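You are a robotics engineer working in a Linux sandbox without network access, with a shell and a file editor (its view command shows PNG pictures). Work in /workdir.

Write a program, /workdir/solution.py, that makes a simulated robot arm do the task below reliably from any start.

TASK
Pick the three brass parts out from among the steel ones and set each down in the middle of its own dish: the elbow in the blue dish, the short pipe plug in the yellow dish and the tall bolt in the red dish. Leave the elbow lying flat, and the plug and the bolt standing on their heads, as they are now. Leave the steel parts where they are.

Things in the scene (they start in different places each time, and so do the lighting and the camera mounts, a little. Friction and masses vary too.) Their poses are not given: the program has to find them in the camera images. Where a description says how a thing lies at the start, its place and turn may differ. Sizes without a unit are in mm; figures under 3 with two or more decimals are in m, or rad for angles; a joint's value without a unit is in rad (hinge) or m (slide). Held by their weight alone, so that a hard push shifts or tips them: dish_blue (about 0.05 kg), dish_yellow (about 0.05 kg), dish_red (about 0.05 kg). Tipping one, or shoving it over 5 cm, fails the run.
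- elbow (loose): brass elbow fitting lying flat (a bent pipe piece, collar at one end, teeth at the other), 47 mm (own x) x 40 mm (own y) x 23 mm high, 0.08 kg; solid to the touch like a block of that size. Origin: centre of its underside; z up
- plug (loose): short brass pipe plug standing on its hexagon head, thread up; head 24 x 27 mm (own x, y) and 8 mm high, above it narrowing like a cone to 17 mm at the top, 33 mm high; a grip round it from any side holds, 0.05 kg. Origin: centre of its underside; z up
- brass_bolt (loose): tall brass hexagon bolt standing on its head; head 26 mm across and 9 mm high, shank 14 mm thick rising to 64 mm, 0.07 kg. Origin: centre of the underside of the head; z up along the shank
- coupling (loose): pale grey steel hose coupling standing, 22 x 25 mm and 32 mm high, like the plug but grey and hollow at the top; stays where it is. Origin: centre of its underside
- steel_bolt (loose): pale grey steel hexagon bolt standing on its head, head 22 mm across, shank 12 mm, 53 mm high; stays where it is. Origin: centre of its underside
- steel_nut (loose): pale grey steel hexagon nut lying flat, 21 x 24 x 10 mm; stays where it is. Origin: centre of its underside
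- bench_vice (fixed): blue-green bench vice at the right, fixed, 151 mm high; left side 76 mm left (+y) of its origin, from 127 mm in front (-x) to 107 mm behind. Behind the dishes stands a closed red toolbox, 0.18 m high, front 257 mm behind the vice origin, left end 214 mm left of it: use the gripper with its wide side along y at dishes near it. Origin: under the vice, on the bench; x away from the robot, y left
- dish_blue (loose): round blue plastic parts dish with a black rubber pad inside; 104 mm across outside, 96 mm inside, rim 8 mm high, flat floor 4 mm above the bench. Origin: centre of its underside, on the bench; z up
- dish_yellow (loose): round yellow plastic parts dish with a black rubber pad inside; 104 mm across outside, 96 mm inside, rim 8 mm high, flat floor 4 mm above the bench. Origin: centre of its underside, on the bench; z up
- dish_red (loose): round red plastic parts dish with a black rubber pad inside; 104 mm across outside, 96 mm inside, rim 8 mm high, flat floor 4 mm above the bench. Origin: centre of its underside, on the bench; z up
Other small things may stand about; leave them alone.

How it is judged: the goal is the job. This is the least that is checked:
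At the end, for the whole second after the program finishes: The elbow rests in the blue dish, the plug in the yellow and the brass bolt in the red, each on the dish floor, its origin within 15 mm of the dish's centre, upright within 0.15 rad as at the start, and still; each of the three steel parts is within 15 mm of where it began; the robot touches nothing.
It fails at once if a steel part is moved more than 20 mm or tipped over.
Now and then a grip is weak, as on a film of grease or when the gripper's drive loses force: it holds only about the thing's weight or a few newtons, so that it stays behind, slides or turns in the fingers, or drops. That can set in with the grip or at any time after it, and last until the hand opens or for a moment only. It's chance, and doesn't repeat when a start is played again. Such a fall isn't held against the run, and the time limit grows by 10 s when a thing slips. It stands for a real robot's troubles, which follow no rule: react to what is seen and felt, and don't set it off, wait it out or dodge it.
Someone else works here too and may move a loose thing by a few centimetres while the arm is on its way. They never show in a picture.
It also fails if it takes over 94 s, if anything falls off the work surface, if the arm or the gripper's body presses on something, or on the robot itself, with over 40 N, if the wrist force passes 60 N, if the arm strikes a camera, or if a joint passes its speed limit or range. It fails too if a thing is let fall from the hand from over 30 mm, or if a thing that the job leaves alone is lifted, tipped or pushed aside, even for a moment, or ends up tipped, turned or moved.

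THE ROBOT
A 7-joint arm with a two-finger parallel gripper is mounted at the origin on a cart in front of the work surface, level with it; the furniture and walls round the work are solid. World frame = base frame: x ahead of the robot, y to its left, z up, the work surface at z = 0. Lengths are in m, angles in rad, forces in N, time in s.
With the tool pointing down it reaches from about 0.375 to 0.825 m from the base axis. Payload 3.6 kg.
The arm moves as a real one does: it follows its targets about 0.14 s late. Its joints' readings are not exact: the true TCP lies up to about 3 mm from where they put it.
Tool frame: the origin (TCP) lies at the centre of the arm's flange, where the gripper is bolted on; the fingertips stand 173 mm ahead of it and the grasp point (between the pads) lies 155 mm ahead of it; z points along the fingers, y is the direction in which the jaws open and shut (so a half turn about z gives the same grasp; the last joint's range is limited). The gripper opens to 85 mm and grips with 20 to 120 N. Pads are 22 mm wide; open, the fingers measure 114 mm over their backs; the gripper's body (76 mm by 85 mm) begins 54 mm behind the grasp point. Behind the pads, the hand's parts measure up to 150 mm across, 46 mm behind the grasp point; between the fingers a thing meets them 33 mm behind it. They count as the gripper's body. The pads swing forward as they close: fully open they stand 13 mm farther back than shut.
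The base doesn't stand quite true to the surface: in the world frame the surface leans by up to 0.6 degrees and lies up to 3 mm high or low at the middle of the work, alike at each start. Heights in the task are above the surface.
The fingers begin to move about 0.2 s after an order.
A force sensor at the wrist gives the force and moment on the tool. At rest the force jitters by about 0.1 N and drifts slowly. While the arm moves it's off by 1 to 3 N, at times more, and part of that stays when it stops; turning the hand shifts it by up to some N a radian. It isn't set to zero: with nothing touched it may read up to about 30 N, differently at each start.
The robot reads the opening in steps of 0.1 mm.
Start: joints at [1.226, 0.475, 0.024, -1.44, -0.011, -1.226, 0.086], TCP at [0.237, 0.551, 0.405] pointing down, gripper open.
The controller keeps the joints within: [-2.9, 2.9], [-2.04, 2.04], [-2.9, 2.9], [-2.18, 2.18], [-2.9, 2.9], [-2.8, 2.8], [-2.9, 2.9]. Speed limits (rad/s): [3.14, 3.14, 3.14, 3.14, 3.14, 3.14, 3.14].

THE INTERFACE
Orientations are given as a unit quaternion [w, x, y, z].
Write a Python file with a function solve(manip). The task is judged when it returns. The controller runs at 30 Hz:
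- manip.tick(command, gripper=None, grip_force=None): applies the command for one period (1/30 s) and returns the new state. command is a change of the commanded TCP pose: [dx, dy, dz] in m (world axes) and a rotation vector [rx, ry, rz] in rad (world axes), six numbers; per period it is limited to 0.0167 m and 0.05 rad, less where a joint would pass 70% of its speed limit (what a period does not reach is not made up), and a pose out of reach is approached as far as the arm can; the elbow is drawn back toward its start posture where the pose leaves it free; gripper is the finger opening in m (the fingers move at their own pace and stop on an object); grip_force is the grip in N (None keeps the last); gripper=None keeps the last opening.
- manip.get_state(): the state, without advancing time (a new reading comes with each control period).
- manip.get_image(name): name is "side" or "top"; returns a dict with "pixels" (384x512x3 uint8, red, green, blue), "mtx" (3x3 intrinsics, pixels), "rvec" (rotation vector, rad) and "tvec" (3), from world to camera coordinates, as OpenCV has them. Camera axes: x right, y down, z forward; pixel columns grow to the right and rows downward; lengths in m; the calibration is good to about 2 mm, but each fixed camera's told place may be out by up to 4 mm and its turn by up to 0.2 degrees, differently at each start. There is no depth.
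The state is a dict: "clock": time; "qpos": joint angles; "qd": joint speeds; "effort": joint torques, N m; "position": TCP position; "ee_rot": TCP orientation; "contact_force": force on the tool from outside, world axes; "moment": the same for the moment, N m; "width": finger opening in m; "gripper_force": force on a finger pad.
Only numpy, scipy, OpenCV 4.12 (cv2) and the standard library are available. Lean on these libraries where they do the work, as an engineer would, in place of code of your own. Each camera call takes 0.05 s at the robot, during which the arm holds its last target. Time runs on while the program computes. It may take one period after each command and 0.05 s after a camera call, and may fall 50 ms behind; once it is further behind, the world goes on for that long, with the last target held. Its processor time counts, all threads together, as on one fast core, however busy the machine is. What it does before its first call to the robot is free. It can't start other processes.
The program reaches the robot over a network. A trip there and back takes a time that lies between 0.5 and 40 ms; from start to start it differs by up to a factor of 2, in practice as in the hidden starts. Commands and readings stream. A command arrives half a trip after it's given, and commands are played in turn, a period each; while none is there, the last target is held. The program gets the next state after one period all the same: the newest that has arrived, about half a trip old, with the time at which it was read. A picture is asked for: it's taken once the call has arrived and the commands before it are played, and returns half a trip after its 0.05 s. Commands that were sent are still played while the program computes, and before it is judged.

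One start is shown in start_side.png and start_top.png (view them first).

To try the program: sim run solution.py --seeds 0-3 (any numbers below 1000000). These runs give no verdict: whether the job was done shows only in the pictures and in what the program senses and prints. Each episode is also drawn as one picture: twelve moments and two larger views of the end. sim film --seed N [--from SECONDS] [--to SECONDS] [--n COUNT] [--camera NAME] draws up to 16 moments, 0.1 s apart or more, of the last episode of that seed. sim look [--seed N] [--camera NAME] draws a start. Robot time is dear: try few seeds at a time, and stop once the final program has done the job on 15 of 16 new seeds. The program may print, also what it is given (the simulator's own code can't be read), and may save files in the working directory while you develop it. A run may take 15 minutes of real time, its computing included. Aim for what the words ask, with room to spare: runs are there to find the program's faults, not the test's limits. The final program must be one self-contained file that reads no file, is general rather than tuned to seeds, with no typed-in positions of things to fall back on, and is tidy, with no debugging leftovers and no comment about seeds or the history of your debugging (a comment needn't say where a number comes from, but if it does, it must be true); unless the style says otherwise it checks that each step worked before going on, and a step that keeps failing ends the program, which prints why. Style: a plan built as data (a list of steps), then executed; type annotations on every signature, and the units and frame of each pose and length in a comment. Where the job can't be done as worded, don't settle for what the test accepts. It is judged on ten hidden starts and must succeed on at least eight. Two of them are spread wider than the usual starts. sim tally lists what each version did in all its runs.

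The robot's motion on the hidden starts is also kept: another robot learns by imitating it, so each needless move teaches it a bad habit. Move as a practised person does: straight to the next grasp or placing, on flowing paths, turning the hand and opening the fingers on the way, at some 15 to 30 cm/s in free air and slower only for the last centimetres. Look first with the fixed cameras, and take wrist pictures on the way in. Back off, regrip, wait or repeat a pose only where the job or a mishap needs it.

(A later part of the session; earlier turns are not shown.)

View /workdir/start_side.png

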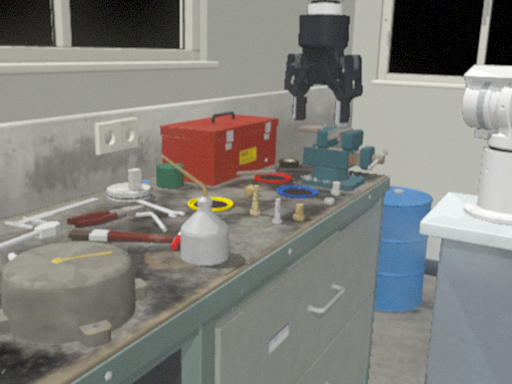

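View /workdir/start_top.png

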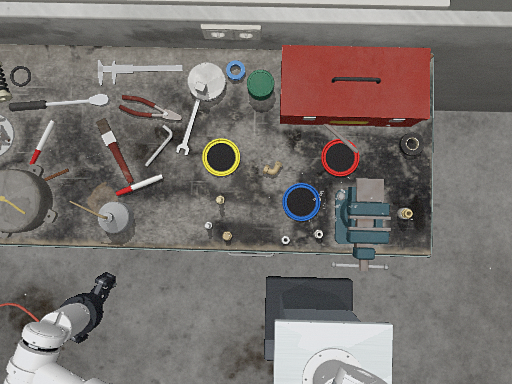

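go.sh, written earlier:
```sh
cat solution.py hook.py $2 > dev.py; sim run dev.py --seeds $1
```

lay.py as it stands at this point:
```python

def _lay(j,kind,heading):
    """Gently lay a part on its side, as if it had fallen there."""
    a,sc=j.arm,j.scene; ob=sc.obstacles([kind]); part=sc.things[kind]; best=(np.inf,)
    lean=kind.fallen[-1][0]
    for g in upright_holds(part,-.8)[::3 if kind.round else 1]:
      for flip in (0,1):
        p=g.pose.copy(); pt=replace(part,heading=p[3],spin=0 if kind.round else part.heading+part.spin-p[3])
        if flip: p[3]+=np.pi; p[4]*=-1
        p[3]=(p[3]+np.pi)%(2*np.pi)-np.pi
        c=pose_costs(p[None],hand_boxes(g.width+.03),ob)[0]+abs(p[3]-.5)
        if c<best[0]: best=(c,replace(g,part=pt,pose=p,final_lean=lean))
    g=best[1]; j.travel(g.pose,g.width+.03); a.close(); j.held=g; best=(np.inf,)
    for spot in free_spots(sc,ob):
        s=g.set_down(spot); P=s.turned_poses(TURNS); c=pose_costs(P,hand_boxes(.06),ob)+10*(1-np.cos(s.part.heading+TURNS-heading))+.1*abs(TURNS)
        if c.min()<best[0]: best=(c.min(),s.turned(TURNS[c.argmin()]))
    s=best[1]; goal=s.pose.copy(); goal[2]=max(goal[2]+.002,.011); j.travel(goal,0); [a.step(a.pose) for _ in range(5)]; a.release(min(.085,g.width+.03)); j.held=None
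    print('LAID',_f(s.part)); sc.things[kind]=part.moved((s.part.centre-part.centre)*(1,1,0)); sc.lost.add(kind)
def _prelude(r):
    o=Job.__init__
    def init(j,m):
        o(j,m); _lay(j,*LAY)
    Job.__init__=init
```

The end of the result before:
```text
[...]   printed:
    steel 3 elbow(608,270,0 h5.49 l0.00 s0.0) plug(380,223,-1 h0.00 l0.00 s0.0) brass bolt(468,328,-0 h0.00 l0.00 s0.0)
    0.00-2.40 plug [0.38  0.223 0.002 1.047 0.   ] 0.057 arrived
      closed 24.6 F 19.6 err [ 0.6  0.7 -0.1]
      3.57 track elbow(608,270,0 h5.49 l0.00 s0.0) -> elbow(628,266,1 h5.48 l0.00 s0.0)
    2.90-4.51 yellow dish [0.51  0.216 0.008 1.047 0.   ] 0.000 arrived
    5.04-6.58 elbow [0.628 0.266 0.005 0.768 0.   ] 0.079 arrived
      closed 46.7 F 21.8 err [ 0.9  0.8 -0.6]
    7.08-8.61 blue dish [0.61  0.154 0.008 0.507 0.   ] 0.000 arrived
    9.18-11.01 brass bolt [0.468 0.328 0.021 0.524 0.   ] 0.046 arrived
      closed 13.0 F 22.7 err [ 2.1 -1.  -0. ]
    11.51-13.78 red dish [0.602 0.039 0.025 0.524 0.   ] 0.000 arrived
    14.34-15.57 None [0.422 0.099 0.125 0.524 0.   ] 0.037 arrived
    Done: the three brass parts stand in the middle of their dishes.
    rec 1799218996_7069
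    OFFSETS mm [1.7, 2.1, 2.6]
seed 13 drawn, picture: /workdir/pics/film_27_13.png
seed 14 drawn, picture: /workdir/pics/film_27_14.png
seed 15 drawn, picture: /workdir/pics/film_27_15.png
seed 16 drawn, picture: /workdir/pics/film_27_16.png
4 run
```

```bash
cd /workdir; python3 - <<'E'
import pickle
s0,log,p=pickle.load(open('data/r_1799218997_7067.pkl','rb'))
print([(round(s['clock'],2),round(s['width']*1e3,1),round(s['gripper_force'],1)) for s,c,g in log[::3] if 2.7<s['clock']<4.4])
E
sed -i 's/for spot in free_spots(sc,ob):/for spot in SPOTS(sc,ob):/' lay.py
(cat lay.py; echo "LAY=(BOLT,3.14)
SPOTS=lambda sc,ob:[np.array([.56,.40,0.])]
_l=_lay
def _lay(j,k,h):
    _l(j,k,1.8); j.search(k); sc=j.scene; a=j.arm; ob=sc.obstacles([k])
    g=fallen_holds(sc.things[k],0.,0.)[0]; p=g.pose.copy(); p[3]=(p[3]+1.2)%np.pi-1.2; g=replace(g,pose=p); j.travel(p,.046); a.close(); j.held=g
    s=g.set_down(np.array([.43,.42,0.])); s=s.turned((3.9-s.part.heading+np.pi)%(2*np.pi)-np.pi); j.travel(s.pose+(0,0,.001,0,0),0); a.release(.046); j.held=None; sc.things[k]=s.part; sc.lost.add(k); print('RELAID',_f(s.part))") > x.py; sh go.sh 19 x.py
(cat lay.py; echo "LAY=(PLUG,-1.2)
SPOTS=lambda sc,ob:[sc.things[DISH_OF[PLUG]].origin+(.015,.01,.004)]") > x.py; sh go.sh 7 x.py
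cat > x.py <<'E'

def _prelude(r):
    o=Job.pick; Scene.track0=Scene.track
    def pick(j,k):
        o(j,k); d=DISH_OF[k]; s=np.array({BOLT:[.012,.022,0],PLUG:[-.025,.01,0],ELBOW:[0,-.02,0]}[k]); sc=j.scene   # belief off, as if the dish had been moved
        sc.things[d]=sc.things[d].moved(s); sc.side_places[d]=sc.side_places[d]+s
    Job.pick=pick
    g=Job.glances; Job.glances=lambda j,p,t:{i:c for i,c in g(j,p,t).items() if c=='side' or not j.held}
E
sh go.sh 18 x.py
```

```bash
cd /workdir; wc solution.py; sed -n '/^# -* the scene/,/^# -* choosing/p' solution.py
```

```bash
cd /workdir; sed -n '/^# -* the arm/,$p' solution.py; awk 'length>100{print FILENAME": "FNR": "length}' solution.py
```

```text
[(2.74, 13.0, 22.9), (2.84, 13.0, 22.9), (2.94, 13.0, 22.8), (3.04, 13.0, 22.6), (3.14, 13.0, 22.6), (3.24, 13.0, 22.6), (3.34, 13.4, 10.7), (3.44, 13.4, 8.5), (3.54, 13.4, 8.4), (3.64, 13.4, 8.4), (3.74, 13.4, 8.4), (3.89, 13.4, 8.0), (3.99, 13.4, 7.8), (4.14, 13.0, 24.9), (4.24, 13.0, 24.9), (4.34, 13.0, 24.9)]
seed 19: ran (42.0 s, 0.24 s of it while the program computed)
  peaks (forces smoothed over 0.04 s; joint_speed as a share of its limit): {'wrist_N': 14.86, 'joint_speed': 0.4}
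  printed:
    steel 3 elbow(391,376,-1 h5.72 l0.00 s0.0) plug(488,281,-0 h0.00 l0.00 s0.0) brass bolt(493,190,-1 h0.00 l0.00 s0.0)
    0.00-2.43 None [0.493 0.19  0.028 2.356 0.8  ] 0.044 arrived
      closed 12.4 F 22.9 err [0.7 0.9 0.1]
    2.93-7.33 None [ 0.563  0.399  0.013 -0.262 -0.86 ] 0.000 arrived
    LAID brass bolt(591,392,13 h2.88 l1.66 s0.0)
    7.83-9.60 None [ 0.563  0.519  0.125 -0.262  0.   ] 0.044 arrived
      9.63 find_again brass bolt(560,400,-1 h0.00 l0.00 s0.0) -> brass bolt(592,391,14 h2.89 l1.66 s0.0)
      9.63 find_again lost: []
    9.63-10.77 None [ 0.567  0.398  0.003 -0.254  0.   ] 0.046 arrived
      closed 12.8 F 22.9 err [ 0.7  0.3 -0.9]
    11.27-12.77 None [0.435 0.425 0.003 0.758 0.   ] 0.000 arrived
    RELAID brass bolt(453,442,13 h3.90 l1.66 s0.0)
    13.10-14.10 None [0.375 0.515 0.125 0.758 0.   ] 0.046 arrived
      14.13 find_again lost: []
    14.13-15.51 brass bolt [ 0.435  0.424  0.002  0.748 -0.   ] 0.046 arrived
      closed 12.8 F 22.4 err [ 0.5  0.3 -0.3]
    16.01-17.57 red dish [0.478 0.415 0.005 0.225 0.   ] 0.000 arrived
    18.33-19.30 None [0.508 0.505 0.125 0.225 0.   ] 0.037 arrived
      19.33 find_again lost: []
    Step 'place' failed: the brass bolt is not yet upright in the middle of its dish.
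    19.33-21.04 brass bolt [ 0.48   0.416  0.009  0.224 -0.65 ] 0.046 arrived
      closed 12.7 F 22.4 err [ 1.6 -1.4 -0.5]
    21.54-25.38 red dish [0.622 0.323 0.03  1.533 1.01 ] 0.000 arrived
    26.04-28.07 None [0.622 0.443 0.125 1.533 0.   ] 0.037 arrived
      28.11 track red dish(622,325,1 h0.00 l0.00 s0.0) -> red dish(621,328,1 h0.00 l0.00 s0.0)
      28.11 find_again brass bolt(622,325,5 h4.67 l0.00 s0.0) -> brass bolt(624,326,5 h0.00 l0.00 s0.0)
      28.11 find_again lost: []
    28.11-30.07 plug [0.488 0.281 0.003 0.    0.   ] 0.057 arrived
      closed 23.1 F 22.0 err [ 0.5  0.1 -1.6]
    30.61-32.42 yellow dish [0.575 0.105 0.006 0.    0.   ] 0.000 arrived
    32.98-35.28 elbow [ 0.391  0.376  0.003 -0.558  0.   ] 0.072 arrived
      closed 39.1 F 21.9 err [ 1.5 -0.3 -0.6]
    35.78-38.65 blue dish [ 0.597 -0.006  0.007  0.227  0.   ] 0.000 arrived
    39.22-40.45 None [ 0.597 -0.186  0.125  0.227  0.   ] 0.063 arrived
    Done: the three brass parts stand in the middle of their dishes.
    rec 1799219587_7160
    OFFSETS mm [2.8, 2.6, 3.8]
seed 19 drawn, picture: /workdir/pics/film_28_19.png
1 run
seed 7: ran (1.4 s)
  peaks (forces smoothed over 0.04 s; joint_speed as a share of its limit): {'wrist_N': 0.06, 'joint_speed': 0.0}
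  printed:
    steel 3 elbow(482,400,0 h3.85 l0.00 s0.0) plug(429,80,-1 h0.00 l0.00 s0.0) brass bolt(423,314,-1 h0.00 l0.00 s0.0)
    Traceback (most recent call last):
      File "/workdir/dev.py", line 1384, in solve
        try: _solve(r)
             ~~~~~~^^^
      File "/workdir/dev.py", line 1324, in solve
        job = Job(manip)
      File "/workdir/dev.py", line 1412, in init
        o(j,m); _lay(j,*LAY)
                ~~~~^^^^^^^^
      File "/workdir/dev.py", line 1403, in _lay
        g=best[1]; j.travel(g.pose,g.width+.03); a.close(); j.held=g; best=(np.inf,)
          ~~~~^^^
    IndexError: tuple index out of range
    
    rec 1799219593_7186
    OFFSETS mm [344.8, 255.4, 192.3]
1 run
seed 18: ran (17.97 s, 0.13 s of it while the program computed)
  peaks (forces smoothed over 0.04 s; joint_speed as a share of its limit): {'wrist_N': 26.18, 'joint_speed': 0.39}; upsets: ['elbow was moved 35 mm at 1.0 s']
  printed:
    steel 3 elbow(375,357,-1 h1.37 l0.00 s0.0) plug(474,277,-0 h0.00 l0.00 s0.0) brass bolt(385,259,-1 h0.00 l0.00 s0.0)
      1.09 track elbow(375,357,-1 h1.37 l0.00 s0.0) -> elbow(405,374,-1 h1.36 l0.00 s0.0)
    0.00-1.09 elbow [ 0.375  0.357  0.003 -0.204  0.   ] 0.079 changed
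    1.09-2.10 elbow [ 0.405  0.374  0.003 -0.214  0.   ] 0.079 arrived
      closed 46.7 F 22.2 err [ 0.7  0.2 -1.3]
      4.33 check_from_side blue dish(567,86,-0 h0.00 l0.00 s0.0) -> blue dish(568,106,-0 h0.00 l0.00 s0.0)
    2.60-4.33 blue dish [ 0.568  0.086  0.007 -0.214  0.   ] 0.000 changed
    4.33-5.40 blue dish [ 0.569  0.105  0.007 -1.     0.   ] 0.000 arrived
    5.97-7.90 brass bolt [ 0.384  0.258  0.02  -1.047  0.   ] 0.046 arrived
      closed 13.0 F 23.0 err [ 1.6 -1.2 -0.2]
      9.67 check_from_side red dish(555,360,0 h0.00 l0.00 s0.0) -> red dish(542,339,0 h0.00 l0.00 s0.0)
    8.40-9.67 red dish [ 0.556  0.358  0.026 -1.047  0.   ] 0.000 changed
    9.67-10.40 red dish [ 0.543  0.338  0.026 -1.047  0.   ] 0.000 arrived
    10.97-12.68 plug [0.474 0.278 0.003 0.    0.   ] 0.043 arrived
      closed 24.7 F 19.4 err [-0.  -0.2 -0.3]
      13.98 check_from_side yellow dish(551,228,0 h0.00 l0.00 s0.0) -> yellow dish(575,221,0 h0.00 l0.00 s0.0)
    13.08-13.98 yellow dish [0.551 0.228 0.008 0.    0.   ] 0.000 changed
    13.98-14.76 yellow dish [0.575 0.221 0.008 0.    0.   ] 0.000 arrived
    15.32-16.46 None [0.425 0.221 0.125 0.    0.   ] 0.049 arrived
    Done: the three brass parts stand in the middle of their dishes.
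    rec 1799219621_7196
    OFFSETS mm [1.5, 3.6, 1.8]
seed 18 drawn, picture: /workdir/pics/film_30_18.png
1 run
```

```text
 1343  8369 70120 solution.py
# ---------------------------------------------------------------- the scene

GOOD_COVER, FAIR_COVER = 0.85, 0.6  # shares of a part's outline that show as brass
CENTRED = 0.009  # m, from a dish's centre: a part seen farther out is set down again
AMPLE_ROOM = 0.025  # m, round the hand
STEEL_SPHERES = ((0.006, 0.013), (0.020, 0.013), (0.032, 0.010), (0.047, 0.008))  # z, radius; m


def colour_of(kind: Kind, camera: str) -> str:
    """The name of the mask in which a camera shows the thing."""
    return "brass from above" if kind in PARTS and camera == "top" else kind.colour


def finger_offset(image: dict, state: dict) -> Array:
    """The top camera's calibration error (px), from where it shows the open hand's finger."""
    tool = Rotation.from_quat(np.roll(state["ee_rot"], -1))
    points = state["position"] + tool.apply([FINGER_MARK, FINGER_MARK + (0, 0.01, 0)])
    told, beyond = cv2.projectPoints(points, image["rvec"], image["tvec"], image["mtx"],
                                     None)[0][:, 0]
    outward = (beyond - told) / np.linalg.norm(beyond - told)
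    # A 30 px square round the mark, in quarter pixels, its columns running outward.
    basis = np.array([outward, (-outward[1], outward[0])]).T / 4
    grey = cv2.warpAffine(image["pixels"].mean(2), np.c_[basis, told - basis @ (60, 60)],
                          (121, 121), flags=cv2.INTER_LINEAR | cv2.WARP_INVERSE_MAP)
    dark = (grey < np.percentile(grey, (15, 70)).mean()).astype(np.float32)
    fingers = blobs(cv2.morphologyEx(dark, cv2.MORPH_CLOSE, np.ones((13, 13))), 2000)
    if len(fingers) != 1:
        return np.zeros(2)
    end = fingers[0][fingers[0][:, 0] > np.sort(fingers[0][:, 0])[-150] - 40]
    offset = basis @ (end.mean(0) - 60)
    return offset if np.linalg.norm(offset) < 5 else np.zeros(2)


class Scene:
    """What stands where on the bench, kept up to date from the pictures."""

    def __init__(self, top_image: dict, side_image: dict, state: dict) -> None:
        """Survey the bench from the first two pictures, taken with the arm out of the way."""
        top = View(top_image, finger_offset(top_image, state))
        self.eye = top.eye  # m, world frame
        self.things: dict[Kind, Thing] = {}
        self.lost: set[Kind] = set()  # parts that are only roughly where `things` has them
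        self.fixtures = self.find_fixtures(top)  # boxes, m, world frame
        self.find_dishes(top)
        side = View(side_image, self.align(View(side_image, np.zeros(2))))
        self.find_parts(top, side)
        self.clutter = self.find_clutter(top)  # spheres (x, y, z, radius), m, world frame
        self.steel = self.find_steel(top, expected=3)  # m, world frame
        self.first = {"top": top, "side": side}
        # Pixels that have a thing's colour without belonging to it.
        hulls = [replace(thing, kind=replace(kind, pieces=kind.pieces.reshape(1, -1, 3)))
                 for kind, thing in self.things.items()]
        self.backdrop = {
            (camera, kind):
                cv2.dilate(view.without(view.mask(colour_of(kind, camera)), hulls, 3), None) > 0.4
            for camera, view in self.first.items() for kind in self.things}
        # Where (m, world frame) the side camera put each thing when both cameras last saw it.
        self.side_places = {kind: self.match_from_side(side, kind).thing.origin
                            for kind in self.things}
        self.side_alarms: Counter = Counter()

    def view(self, camera: str, image: dict) -> View:
        """A new picture, calibrated and balanced like the first from that camera."""
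        return View(image, self.first[camera].correction, self.first[camera].grey)

    @staticmethod
    def find_fixtures(top: View) -> Array:
        """The vice and the toolbox, placed by the toolbox's front left corner."""
        red = cv2.morphologyEx(top.mask("red"), cv2.MORPH_OPEN, np.ones((11, 11)))
        found = blobs(red, 600)
        if not found:
            raise StepFailed("the toolbox is not in the picture")
        points = top.locate(max(found, key=len), 0.0)
        corner = np.array([np.percentile(points[:, 0], 1), np.percentile(points[:, 1], 99.5), 0])
        return FIXTURES + corner - TOOLBOX_CORNER

    def find_dishes(self, top: View) -> None:
        """Each dish is the one ring of its colour."""
        for kind in DISHES:
            mask = top.mask(kind.colour)
            patch, _ = top.outline(Thing(kind, top.eye * (1, 1, 0)))
            best = cv2.minMaxLoc(cv2.matchTemplate(mask, patch, cv2.TM_SQDIFF))[2]
            centre = top.locate(best + np.array(patch.shape[::-1]) / 2, 0.0)
            match = top.fit(mask, Thing(kind, centre).resting_on(bench_height(centre)), 0.01)
            if match.cover < 0.5:
                raise StepFailed(f"the {kind.name} is not in the picture")
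            self.things[kind] = match.thing

    def align(self, side: View) -> Array:
        """The correction (px) with which the side camera sees the dishes where they are."""
        matches = []
        for kind in DISHES:
            rings = cv2.morphologyEx(side.mask(kind.colour), cv2.MORPH_TOPHAT, np.ones((13, 9)))
            matches.append(side.match(rings, self.things[kind], 0.06))
        return np.average([m.slide for m in matches], 0, [m.cover ** 6 + 1e-9 for m in matches])

    def in_work_area(self, spot: Array) -> bool:
        """Whether a world position (m) is on the open bench and within the arm's reach."""
        return bool(0.37 < np.hypot(*spot[:2]) < 0.83 and spot[0] > self.fixtures[0, 0, 0] + 0.04
                    and min(box_gap(spot, box) for box in self.fixtures) > 0.004)

    def find_parts(self, top: View, side: View) -> None:
        """Tell the brass parts apart by outline, by height and by the bolt's paler alloy."""
        mask = top.without(top.mask("brass from above"), self.things.values())
        side_mask = side.without(side.mask("brass"), [self.things[DISH_OF[PLUG]]])
        candidates = []
        for blob in blobs(mask, 30):
            spot = top.locate(blob.mean(0), 0.012)
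            if len(blob) > 350 or not self.in_work_area(spot):
                continue
            pixels = tuple(blob.astype(int).T[::-1])
            red, green, blue = (plane[pixels].mean() for plane in (top.red, top.green, top.blue))
            redness = np.clip((red - green) / (red - blue), -0.2, 0.4)
            prominence = min(top.prominence(blob.mean(0)[None])[0], 1.25)
            options = {}
            for kind in PARTS:
                if kind is ELBOW and len(blob) < 100:
                    continue
                match = top.fit(mask, Thing(kind, spot).resting_on(bench_height(spot)), 0.008)
                likeness = match.likeness(blob)
                profile = side.match(side_mask, match.thing, 0.002)
                if likeness > 0.5:
                    options[kind] = match.thing, (
                        3 * likeness + 4 * (prominence if kind.round else min(green, 1.25))
                        + profile.area * (profile.cover - 0.3) / 300
                        + 3 * redness * {PLUG: 1, BOLT: -1}.get(kind, 0))
            candidates.append(options)
        choices = [[options[kind] for kind, options in zip(PARTS, chosen)]
                   for chosen in permutations(candidates, len(PARTS))
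                   if all(kind in options for kind, options in zip(PARTS, chosen))]
        if not choices:
            raise StepFailed("the three brass parts are not all in the picture")
        for thing, _ in max(choices, key=lambda choice: sum(merit for _, merit in choice)):
            self.things[thing.kind] = thing

    def find_steel(self, top: View, expected: int = 0) -> list[Array]:
        """World positions (m) of the small pale discs that stand out, `expected` of them or more."""
        relief = cv2.GaussianBlur(top.green, (0, 0), 2.8) - cv2.GaussianBlur(top.green, (0, 0), 5)
        peaks = (relief >= cv2.dilate(relief, np.ones((7, 7)))) & (relief > 0.04)
        pixels = np.argwhere(top.without(peaks, self.things.values(), 2))[:, ::-1].astype(float)
        scores = np.max([top.prominence(pixels + nudge)
                         for nudge in product((-1, 0, 1), repeat=2)], axis=0)
        scores += 0.5 * cv2.dilate(top.blue, np.ones((5, 5)))[tuple(pixels.astype(int).T[::-1])]
        spots: list[Array] = []
        for index in np.argsort(-scores):
            if scores[index] < (1.5 if len(spots) < expected else 2.0):
                break
            spot = top.locate(pixels[index], 0.02)
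            if (self.in_work_area(spot) and all(distance(spot, other) > 0.012 for other in spots)
                    and all(distance(spot, ball) > ball[3] + 0.008 for ball in self.clutter)):
                spots.append(spot)
        return spots

    def find_clutter(self, top: View) -> Array:
        """Spheres (x, y, z, radius; m, world frame) over flat bright tools and round cans."""
        spheres = [np.empty((0, 4))]
        tools = top.without(top.mask("bright"), self.things.values(), 2)
        for blob in blobs(tools, 60):
            if np.ptp(blob, axis=0).max() > 20:
                spheres.append(np.insert(top.locate(blob[::8], 0.005), 3, 0.005, axis=1))
        circles = cv2.HoughCircles((top.blue * 120).clip(0, 255).astype(np.uint8),
                                   cv2.HOUGH_GRADIENT, 1, 25, param1=80, param2=17,
                                   minRadius=14, maxRadius=20)
        rows, columns = np.indices(top.blue.shape)
        for column, row, _ in [] if circles is None else circles[0]:
            inside = np.hypot(columns - column, rows - row) < 13
            if np.median((top.blue - top.red)[inside]) > 0.05 and np.median(top.red[inside]) > 1.1:
                x, y, _ = top.locate(np.array([column, row], float), 0.05)
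                spheres.append([(x, y, z, 0.047) for z in (0.01, 0.04, 0.07, 0.10, 0.13)])
        return np.vstack(spheres)

    def floor_at(self, spot: Array) -> float:
        """World z (m) of what a part at this world position (m) rests on."""
        in_dish = any(distance(spot, self.things[dish].origin) < DISH_RADIUS for dish in DISHES)
        return bench_height(spot) + DISH_FLOOR * in_dish

    def mask_for(self, kind: Kind, camera: str, view: View) -> Array:
        """The pixels of the thing's colour that nothing else accounts for."""
        covered = view.green > 1.35 * self.first[camera].green + 0.1
        mask = view.mask(colour_of(kind, camera)) * (covered | ~self.backdrop[camera, kind])
        if kind in DISHES:
            return mask
        alike = [*PARTS, DISH_OF[PLUG]] if camera == "side" else PARTS
        return view.without(mask, [self.things[other] for other in alike
                                   if other is not kind and other not in self.lost])

    def track(self, top: View, hand: Array, held: Optional[Kind]) -> None:
        """Follow whatever was moved, as far as the arm at hand pose `hand` leaves it in sight."""
        def in_sight(spot: Array, margin: float) -> bool:
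            return bool(sight_gap(self.eye, hand[None], spot[None])[0, 0] > margin)

        for kind in DISHES:
            match = top.match(self.mask_for(kind, "top", top), self.things[kind], 0.08)
            if match.cover > 0.8 or match.cover > max(0.3, match.cover_before + 0.15):
                self.things[kind] = match.thing
        for kind in PARTS:
            part = self.things[kind]
            if kind is held or kind in self.lost or not in_sight(part.centre, 0.02):
                continue
            mask = self.mask_for(kind, "top", top)
            match = top.match(mask, part, 0.005)
            if match.cover < GOOD_COVER or np.abs(match.slide).max() > 1.5:
                match = top.fit(mask, part, 0.07)
            if match.cover > FAIR_COVER and in_sight(match.thing.centre, 0.015):
                self.things[kind] = match.thing.resting_on(self.floor_at(match.thing.centre))
            else:
                self.lost.add(kind)
        self.steel += [spot for spot in self.find_steel(top)
                       if 0.008 < min((distance(spot, old) for old in self.steel), default=1) < 0.08
                       and in_sight(spot, 0.025)]

    def match_from_side(self, side: View, kind: Kind) -> Match:
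        """Where the side camera shows a thing, near its known place."""
        return side.match(self.mask_for(kind, "side", side), self.things[kind], 0.07)

    def check_from_side(self, side: View, kind: Kind) -> None:
        """Notice whether a thing that the arm hides from above has been moved.

        That places a dish well enough, but a part needs a look from above. Things can hide
        one another from the side, so this camera is believed only twice about each.
        """
        match = self.match_from_side(side, kind)
        origin = match.thing.origin
        if (match.cover > max(0.35, match.cover_before + 0.08) and self.side_alarms[kind] < 2
                and distance(origin, self.things[kind].origin) > 0.011
                and distance(origin, self.side_places[kind]) > 0.009):
            self.side_alarms[kind] += 1
            self.things[kind] = match.thing
            if kind in PARTS:
                self.lost.add(kind)

    def hangs_low(self, side: View, part: Thing) -> bool:
        """Whether the held part shows clearly lower than it ought to be."""
        match = side.match(self.mask_for(part.kind, "side", side), part, 0.18)
        return bool(match.slide[1] > 2.5 and abs(match.slide[0]) < 8
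                    and match.cover > match.cover_before + 0.1)

    def find_again(self, kind: Kind, top: View, side: View) -> None:
        """Find out whether a part stands or has fallen over and, if it is lost, where it is."""
        mask, side_mask = self.mask_for(kind, "top", top), self.mask_for(kind, "side", side)
        found = []
        for blob in blobs(mask, 30):
            spot = top.locate(blob.mean(0), 0.012)
            away = distance(spot, self.things[kind].centre)
            if len(blob) > 400 or not self.in_work_area(spot) or away > 0.02 and kind not in self.lost:
                continue
            fits = []
            for lean, spin in ((0.0, 0.0), *kind.fallen):
                guess = Thing(kind, spot, 0.0, lean, spin)
                guess = guess.moved(spot - guess.centre).resting_on(self.floor_at(spot))
                match = top.fit(mask, guess, 0.02)
                if match.likeness(blob) > 0.65:
                    fits.append((match, side.match(side_mask, match.thing, 0.002)))
            if fits:
                # The side view counts only as far as nothing hides the part from it.
                trust = 0.6 * ramp(max(profile.cover for _, profile in fits), 0.6, 0.9)
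                merits = [match.score + trust * profile.score - 10 * bool(match.thing.lean)
                          for match, profile in fits]
                match = fits[np.argmax(merits)][0]
                found.append((match.likeness(blob) + 0.2 * trust - away, match.thing))
        if found:
            self.things[kind] = max(found, key=lambda entry: entry[0])[1]
            self.lost.discard(kind)
            self.side_places[kind] = self.match_from_side(side, kind).thing.origin

    def is_done(self, kind: Kind) -> bool:
        """Whether the part stands upright in the middle of its dish."""
        part, dish = self.things[kind], self.things[DISH_OF[kind]]
        return (kind not in self.lost and not part.lean
                and distance(part.origin, dish.origin) < CENTRED)

    def obstacles(self, ignored: Sequence[Kind] = ()) -> "Obstacles":
        """Everything that the hand has to keep clear of, but for the `ignored` things."""
        spheres = [self.clutter]
        for x, y, _ in self.steel:
            spheres.append([(x, y, z, radius) for z, radius in STEEL_SPHERES])
        for kind, thing in self.things.items():
            if kind in ignored:
                continue
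            if kind in DISHES:
                spheres.append(np.insert(thing.pieces[:, 1:4].mean(1), 3, 0.003, axis=1))
                continue
            for ends in thing.pieces.reshape(len(thing.pieces), 2, -1, 3):
                radius = np.linalg.norm(ends[0, 0] - ends[0].mean(0))
                spheres.append(np.insert(np.linspace(*ends.mean(1), 11)[1::2], 3, radius, axis=1))
        for box in self.fixtures:
            corners = np.array(list(product(*box.T)))
            for a, b in ((0, 1), (2, 3), (4, 5), (6, 7), (1, 3), (3, 7), (7, 5), (5, 1)):
                count = int(np.linalg.norm(corners[a] - corners[b]) / 0.015) + 2
                spheres.append(np.insert(np.linspace(corners[a], corners[b], count), 3, 0, axis=1))
        return Obstacles(np.vstack(spheres), self.fixtures)


@dataclass(frozen=True)
class Obstacles:
    """Solid things round the hand (m, world frame)."""
    spheres: Array  # (x, y, z, radius)
    boxes: Array  # (low corner, high corner)

    def clearance(self, poses: Array, hand: Array) -> Array:
        """The room (m, at most AMPLE_ROOM) round the `hand` boxes (m, tool axes) at each pose."""
        axes = hand_axes(poses)
        local = (self.spheres[:, :3] - poses[:, None, :3]) @ axes
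        slack = (self.spheres[:, 3] + AMPLE_ROOM)[:, None]
        near = ((local > hand[:, 0].min(0) - slack) & (local < hand[:, 1].max(0) + slack)).all(-1)
        pose_index, sphere_index = np.nonzero(near)
        gaps = np.min([box_gap(local[near], box) for box in hand], axis=0)
        room = np.full(len(poses), AMPLE_ROOM)
        np.minimum.at(room, pose_index, gaps - self.spheres[sphere_index, 3])
        corners = np.array([corner for box in hand for corner in product(*box.T)])
        corners = corners @ axes.transpose(0, 2, 1) + poses[:, None, :3]
        return np.min([room, *(box_gap(corners, box).min(1) for box in self.boxes)], axis=0)


# ---------------------------------------------------------------- choosing grasps and placings
```

```text
# ---------------------------------------------------------------- the arm

GRIP_FORCE = 20.0  # N
FORCE_WINDOW = 10  # periods
# Changes of force (N) within that window: any way, upward in motion, upward at a creep.
BUMP_FORCE, LANDING_FORCE, TOUCH_FORCE = 15.0, 7.0, 2.2
DROOP = 0.002  # m, world z: at the start the TCP hangs this far below its target


class Arm:
    """Commands the robot in hand poses and reports what it feels."""

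    def __init__(self, manip: Any) -> None:
        self.manip = manip
        self.state = manip.get_state()
        self.pose = np.zeros(5)  # the commanded hand pose
        self.pose = self.measured() + (0, 0, DROOP, 0, 0)
        self.speed = 0.0  # m/s, of the command
        self.opening = FULL_OPENING  # m, commanded
        self.forces = deque([self.state["contact_force"]], maxlen=FORCE_WINDOW)  # N, world axes

    def measured(self) -> Array:
        """The hand pose according to the joints."""
        axes = Rotation.from_quat(np.roll(self.state["ee_rot"], -1)).as_matrix()
        yaw = np.arctan2(axes[0, 1], -axes[1, 1])
        yaw += 2 * np.pi * round((self.pose[3] - yaw) / (2 * np.pi))
        return np.r_[self.state["position"] + FINGER_LENGTH * axes[:, 2], yaw,
                     np.arctan2(-axes[2, 0], -axes[2, 2])]

    def push(self) -> Array:
        """The recent change of the force on the tool (N, world axes), less any one-off spike."""
        changes = np.array(self.forces)[-2:] - np.median(np.array(self.forces)[:5], axis=0)
        return changes[np.abs(changes).argmin(0), range(3)]

    def is_blocked(self, sinking: bool) -> bool:
        """Whether the moving hand has run into something."""
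        push, jolt = self.push(), self.forces[-1] - self.forces[0]
        return bool(np.linalg.norm(push) > BUMP_FORCE
                    or sinking and (push[2] > LANDING_FORCE or jolt[2] > BUMP_FORCE))

    def step(self, pose: Array) -> None:
        """Command a hand pose for one period."""
        before, after = hand_axes(np.array([self.pose, pose]))
        shift = pose[:3] - self.pose[:3]
        command = np.r_[shift - FINGER_LENGTH * (after[:, 2] - before[:, 2]),
                        Rotation.from_matrix(after @ before.T).as_rotvec()]
        self.state = self.manip.tick(command, gripper=self.opening, grip_force=GRIP_FORCE)
        self.pose, self.speed = pose, float(np.linalg.norm(shift)) / PERIOD
        self.forces.append(self.state["contact_force"])

    def give_way(self) -> None:
        """Take the target back to where the hand has been stopped."""
        start, stopped = self.pose, self.measured()
        count = int(np.linalg.norm(stopped[:3] - start[:3]) / 0.012) + 1
        for pose in np.linspace(start, stopped, count + 1)[1:]:
            self.step(pose)

    def close(self) -> float:
        """Shut the fingers until they stop, and return their opening (m)."""
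        self.opening = 0.0
        widths = [self.state["width"]]
        for _ in range(45):
            self.step(self.pose)
            widths.append(self.state["width"])
            pressing = self.state["gripper_force"] > 0 or widths[-1] < widths[0] - 0.003
            if pressing and len(widths) > 3 and widths[-3] - widths[-1] < 0.0003:
                break
        if np.linalg.norm(self.measured()[:3] - self.pose[:3]) > 0.006:
            self.pose = self.measured()  # the controller has cut some command short
        return widths[-1]

    def release(self, opening: float) -> None:
        """Open the fingers toward `opening` (m), until they are free of the part."""
        self.opening = opening
        for _ in range(45):
            self.step(self.pose)
            if self.state["width"] > opening - RELEASE_OPENING * 0.7:
                self.forces = deque([self.forces[-1]], maxlen=FORCE_WINDOW)
                return
        raise StepFailed("the fingers do not open")


# ---------------------------------------------------------------- the job

LAST_LOOK = 0.016  # m, from the top of the target up to the lowest point of hand and load
FREE_AIR = 0.075  # m, world z above all the parts
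CAMERA_TIME = 0.05  # s, from the taking of a picture to the reading after it
LAG = 4  # periods by which the arm trails its commands
MOST_CHANGES = 4  # of aim within one step
MOST_FAILURES = 6  # of the steps for one part


@dataclass(frozen=True)
class Step:
    """One entry of the plan: an action of `Job` and the part that it is done to."""
    action: str  # "pick", "place" or "inspect"
    part: Optional[Kind] = None


def make_plan(scene: Scene, hand: Array, first: Optional[Kind] = None) -> list[Step]:
    """The steps for the parts not yet in their dishes, in the order that is least trouble."""
    parts = [kind for kind in PARTS if not scene.is_done(kind)]
    grasp_costs: dict[tuple[Kind, frozenset], float] = {}

    def trouble(order: Sequence[Kind]) -> float:
        total, spot = -10.0 * (first in order[:1]), hand
        for index, kind in enumerate(order):
            origin = scene.things[kind].origin
            gone = frozenset(other for other in order[:index]
                             if distance(origin, scene.things[other].origin) < 0.11)
            if (kind, gone) not in grasp_costs:
                grasp_costs[kind, gone] = min(choose_grasp(scene, kind, hand[3], list(gone))[0], 50)
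            total += distance(spot, origin) + 0.05 * grasp_costs[kind, gone]
            spot = scene.things[DISH_OF[kind]].origin
        return total

    order = min(permutations(parts), key=trouble)
    return [Step(action, kind) for kind in order for action in ("pick", "place")] + [Step("inspect")]


class Job:
    """The actions that the steps of the plan name. Each raises StepFailed if it did not work."""

    def __init__(self, manip: Any) -> None:
        self.manip = manip
        self.arm = Arm(manip)
        self.scene = Scene(manip.get_image("top"), manip.get_image("side"), self.arm.state)
        self.held: Optional[Grasp] = None
        self.faltered = False  # the present grip has given way at some time
        self.may_hang_low = False  # ... and holds again, so the part could be rammed down

    def view(self, camera: str) -> View:
        """Take a picture."""
        return self.scene.view(camera, self.manip.get_image(camera))

    def look(self, camera: str, target: Kind) -> None:
        """Look on the move: from the top at all in sight, from the side at target and load."""
        before, asked_at = self.arm.measured(), self.arm.state["clock"]
        view = self.view(camera)
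        self.arm.state = self.manip.get_state()
        share = 1 - CAMERA_TIME / max(self.arm.state["clock"] - asked_at, CAMERA_TIME)
        hand = before + share * (self.arm.measured() - before)  # when the picture was taken
        if camera == "top":
            self.scene.track(view, hand, self.held.part.kind if self.held else None)
            return
        self.scene.check_from_side(view, target)
        if self.held:
            self.may_hang_low |= self.scene.hangs_low(view, self.held.carried_to(hand))

    def glances(self, poses: Array, target: Kind) -> dict[int, str]:
        """Before which poses to look, and with which camera, to see the target as late as can be."""
        hanging = self.held.boxes()[-1, 1, 2] if self.held else 0.0
        top = self.scene.things[target].pieces[..., 2].max()
        high = np.nonzero(poses[:, 2] - hanging > max(top, 0.02) + LAST_LOOK)[0]
        if not len(high) or high[-1] < LAG:
            return {}
        last = int(high[-1])
        spot = self.scene.things[target].centre
        gaps = sight_gap(self.scene.eye, poses[:last + 1 - LAG], spot[None])[:, 0]
        clear = np.nonzero(gaps > (0.03 if target in PARTS else 0.005))[0] + LAG
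        if self.held:
            clear = clear[clear < last - 5]
        elif len(clear) and clear[-1] >= last - 3:
            return {int(clear[-1]): "top"}
        return {last: "side", **({int(clear[-1]): "top"} if len(clear) else {})}

    def check_grip(self) -> None:
        """Fail if the part is no longer between the pads, and note if it may have slid."""
        if not self.held:
            return
        width, squeeze = self.arm.state["width"], self.arm.state["gripper_force"]
        if width < 0.55 * self.held.width:
            part, self.held = self.held.part, None
            fell_at = self.arm.measured()[:3]
            self.scene.things[part.kind] = part.moved((fell_at - part.centre) * (1, 1, 0))
            self.scene.lost.add(part.kind)
            raise StepFailed(f"the {part.kind.name} slipped out of the fingers")
        firm = squeeze > 0.6 * GRIP_FORCE
        self.faltered |= not firm or width < self.held.width - 0.0025
        self.may_hang_low |= self.faltered and firm

    def travel(self, goal: Array, opening: float, target: Optional[Kind] = None) -> str:
        """Move to a hand pose, setting the fingers to `opening` (m) once they are in free air.

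        Returns "arrived", "touched" (stopped by contact) or "changed": the `target` thing
        or something near the goal is not where it was, or the held part may have slid.
        """
        arm, scene = self.arm, self.scene
        leaving, hand = (self.held.boxes() if self.held else open_hand_boxes(width)
                         for width in (arm.opening, opening))
        ignored = [self.held.part.kind, target] if self.held else [target]
        obstacles = scene.obstacles(ignored)
        poses = schedule(route(arm.pose, goal, leaving, hand, obstacles), arm.speed,
                         LANDING if target else 0.0)
        glances = self.glances(poses, target) if target else {}
        aimed_at, room = scene.things.get(target), obstacles.clearance(goal[None], hand)[0]
        hung_low = self.may_hang_low
        for index, pose in enumerate(poses):
            if index in glances:
                self.look(glances[index], target)
                if (target in scene.lost
                        or np.abs(scene.things[target].pieces - aimed_at.pieces).max() > 0.003
                        or scene.obstacles(ignored).clearance(goal[None], hand)[0]
                        < min(room - 0.003, 0.012)):
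                    return "changed"
            if self.may_hang_low and not hung_low:
                return "changed"
            sinking = pose[2] < arm.pose[2]
            if sinking or pose[2] > FREE_AIR:
                arm.opening = opening
            arm.step(pose)
            self.check_grip()
            if (sinking or index > 2 * FORCE_WINDOW) and arm.is_blocked(sinking):
                arm.give_way()
                return "touched"
        return "arrived"

    def stand_aside(self, spots: Array, margin: float, doubted: Sequence[Kind]) -> None:
        """Uncover `margin` (m) round the spots (m, world frame) and see how the parts lie."""
        arm, scene = self.arm, self.scene
        opening = arm.opening or 0.05
        lookout = choose_lookout(scene, arm.pose, opening, spots, margin)
        if self.travel(lookout, opening) != "arrived":
            raise StepFailed("the hand met something on its way aside")
        arm.step(arm.pose)
        side, top = self.view("side"), self.view("top")
        scene.track(top, arm.pose, None)
        for kind in PARTS:
            if kind in doubted or kind in scene.lost:
                scene.find_again(kind, top, side)

    def search(self, kind: Kind) -> None:
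        """Find a lost part, uncovering more of the bench if the first look misses it."""
        for margin in (0.07, 0.2):  # m
            self.stand_aside(self.scene.things[kind].centre[None], margin, [kind])
            if kind not in self.scene.lost:
                return
        raise StepFailed(f"the {kind.name} is nowhere to be seen")

    def pick(self, kind: Kind) -> None:
        """Grip a part, and check by the fingers' opening that it is held as intended."""
        arm, scene = self.arm, self.scene
        for _ in range(MOST_CHANGES):
            if kind in scene.lost:
                self.search(kind)
            if scene.is_done(kind):
                return
            grasp = choose_grasp(scene, kind, arm.pose[3])[1]
            if grasp is None:
                scene.lost.add(kind)
                raise StepFailed(f"the fingers cannot get at the {kind.name}")
            outcome = self.travel(grasp.pose, grasp.opening, kind)
            if outcome != "changed":
                break
        if outcome == "changed" or np.linalg.norm(arm.pose[:3] - grasp.pose[:3]) > 0.004:
            scene.lost.add(kind)
            raise StepFailed(f"the hand did not get down to the {kind.name}")
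        width = arm.close()
        if not -0.007 < width - grasp.width < 0.005:
            arm.release(min(max(grasp.opening, width + RELEASE_OPENING), FULL_OPENING))
            scene.lost.add(kind)
            raise StepFailed(f"the fingers shut to {width * 1000:.0f} mm at the {kind.name}")
        pose = arm.measured()
        jaw = hand_axes(pose)[:, 1]
        centred = grasp.part.moved(jaw * (jaw @ (pose[:3] - grasp.part.centre)))
        self.held = replace(grasp, part=centred, pose=np.r_[pose[:3], grasp.pose[3:]], width=width)
        self.faltered = self.may_hang_low = False

    def feel_down(self, lowest: float, speed: float) -> bool:
        """Lower the part at `speed` (m/s), at most to fingertip world z = `lowest` (m).

        Returns whether it was felt to touch down.
        """
        arm = self.arm
        while (arm.push()[2] < TOUCH_FORCE and arm.measured()[2] > lowest
               and arm.pose[2] > lowest - 0.005):
            arm.step(arm.pose - (0, 0, speed * PERIOD, 0, 0))
            self.check_grip()
        arm.step(np.r_[arm.pose[:2], arm.measured()[2], arm.pose[3:]])
        return bool(arm.push()[2] > TOUCH_FORCE / 2)

    def place(self, kind: Kind) -> None:
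        """Carry the held part to its place, feel for the floor, and let go."""
        arm, scene = self.arm, self.scene
        if not self.held:
            return
        for _ in range(MOST_CHANGES):
            placing = choose_placing(scene, self.held, arm.pose)
            slide = kind.height - kind.tip_height  # m, the most that it can hang too low
            hover = slide if self.may_hang_low else 0.0005 + 0.002 * bool(self.held.part.lean)
            outcome = self.travel(placing.pose + (0, 0, hover, 0, 0), 0.0, DISH_OF[kind])
            if outcome != "changed":
                break
        if outcome == "changed":
            raise StepFailed(f"the {DISH_OF[kind].name} does not stay in one place")
        touched = outcome == "touched" or self.feel_down(
            placing.pose[2] - 0.0025, FEELING_SPEED * (2 if self.may_hang_low else 1))
        error = arm.measured()[:3] - placing.pose[:3]
        if np.linalg.norm(error[:2]) > 0.015 or error[2] > slide + 0.008:
            raise StepFailed(f"the {kind.name} met something on its way")
        in_doubt = self.held.part.lean or not touched or np.linalg.norm(error) > 0.005
        arm.release(placing.opening)
        self.held, scene.things[kind] = None, placing.part
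        if in_doubt:
            scene.lost.add(kind)
            self.search(kind)
        if not scene.is_done(kind):
            raise StepFailed(f"the {kind.name} is not yet upright in the middle of its dish")

    def inspect(self, _: None) -> None:
        """Withdraw from the dishes and check that every part stands in the middle of its own."""
        scene = self.scene
        self.stand_aside(np.array([scene.things[dish].origin for dish in DISHES]), 0.04, PARTS)
        wrong = [kind.name for kind in PARTS if not scene.is_done(kind)]
        if wrong:
            raise StepFailed(f"not upright in the middle of its dish: {', '.join(wrong)}")


def solve(manip: Any) -> None:
    """Survey the bench, make the plan and work through it, planning anew after a mishap."""
    cv2.setNumThreads(1)
    try:
        job = Job(manip)
    except StepFailed as failure:
        print(f"Cannot start: {failure}.")
        return
    actions: dict[str, Callable[[Any], None]] = {
        "pick": job.pick, "place": job.place, "inspect": job.inspect}
    failures: Counter = Counter()
    plan = make_plan(job.scene, job.arm.pose)
    while plan:
        step = plan.pop(0)
        try:
            actions[step.action](step.part)
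        except StepFailed as failure:
            print(f"Step '{step.action}' failed: {failure}.")
            failures[step.part] += 1
            if failures[step.part] >= MOST_FAILURES:
                print("Giving up: it keeps failing.")
                return
            plan = [step, *plan] if job.held else make_plan(job.scene, job.arm.pose, step.part)
    print("Done: the three brass parts stand in the middle of their dishes.")
solution.py: 177: 101
solution.py: 221: 101
solution.py: 240: 101
solution.py: 543: 101
solution.py: 651: 103
solution.py: 864: 101
solution.py: 953: 101
solution.py: 1119: 101
solution.py: 1152: 101
```

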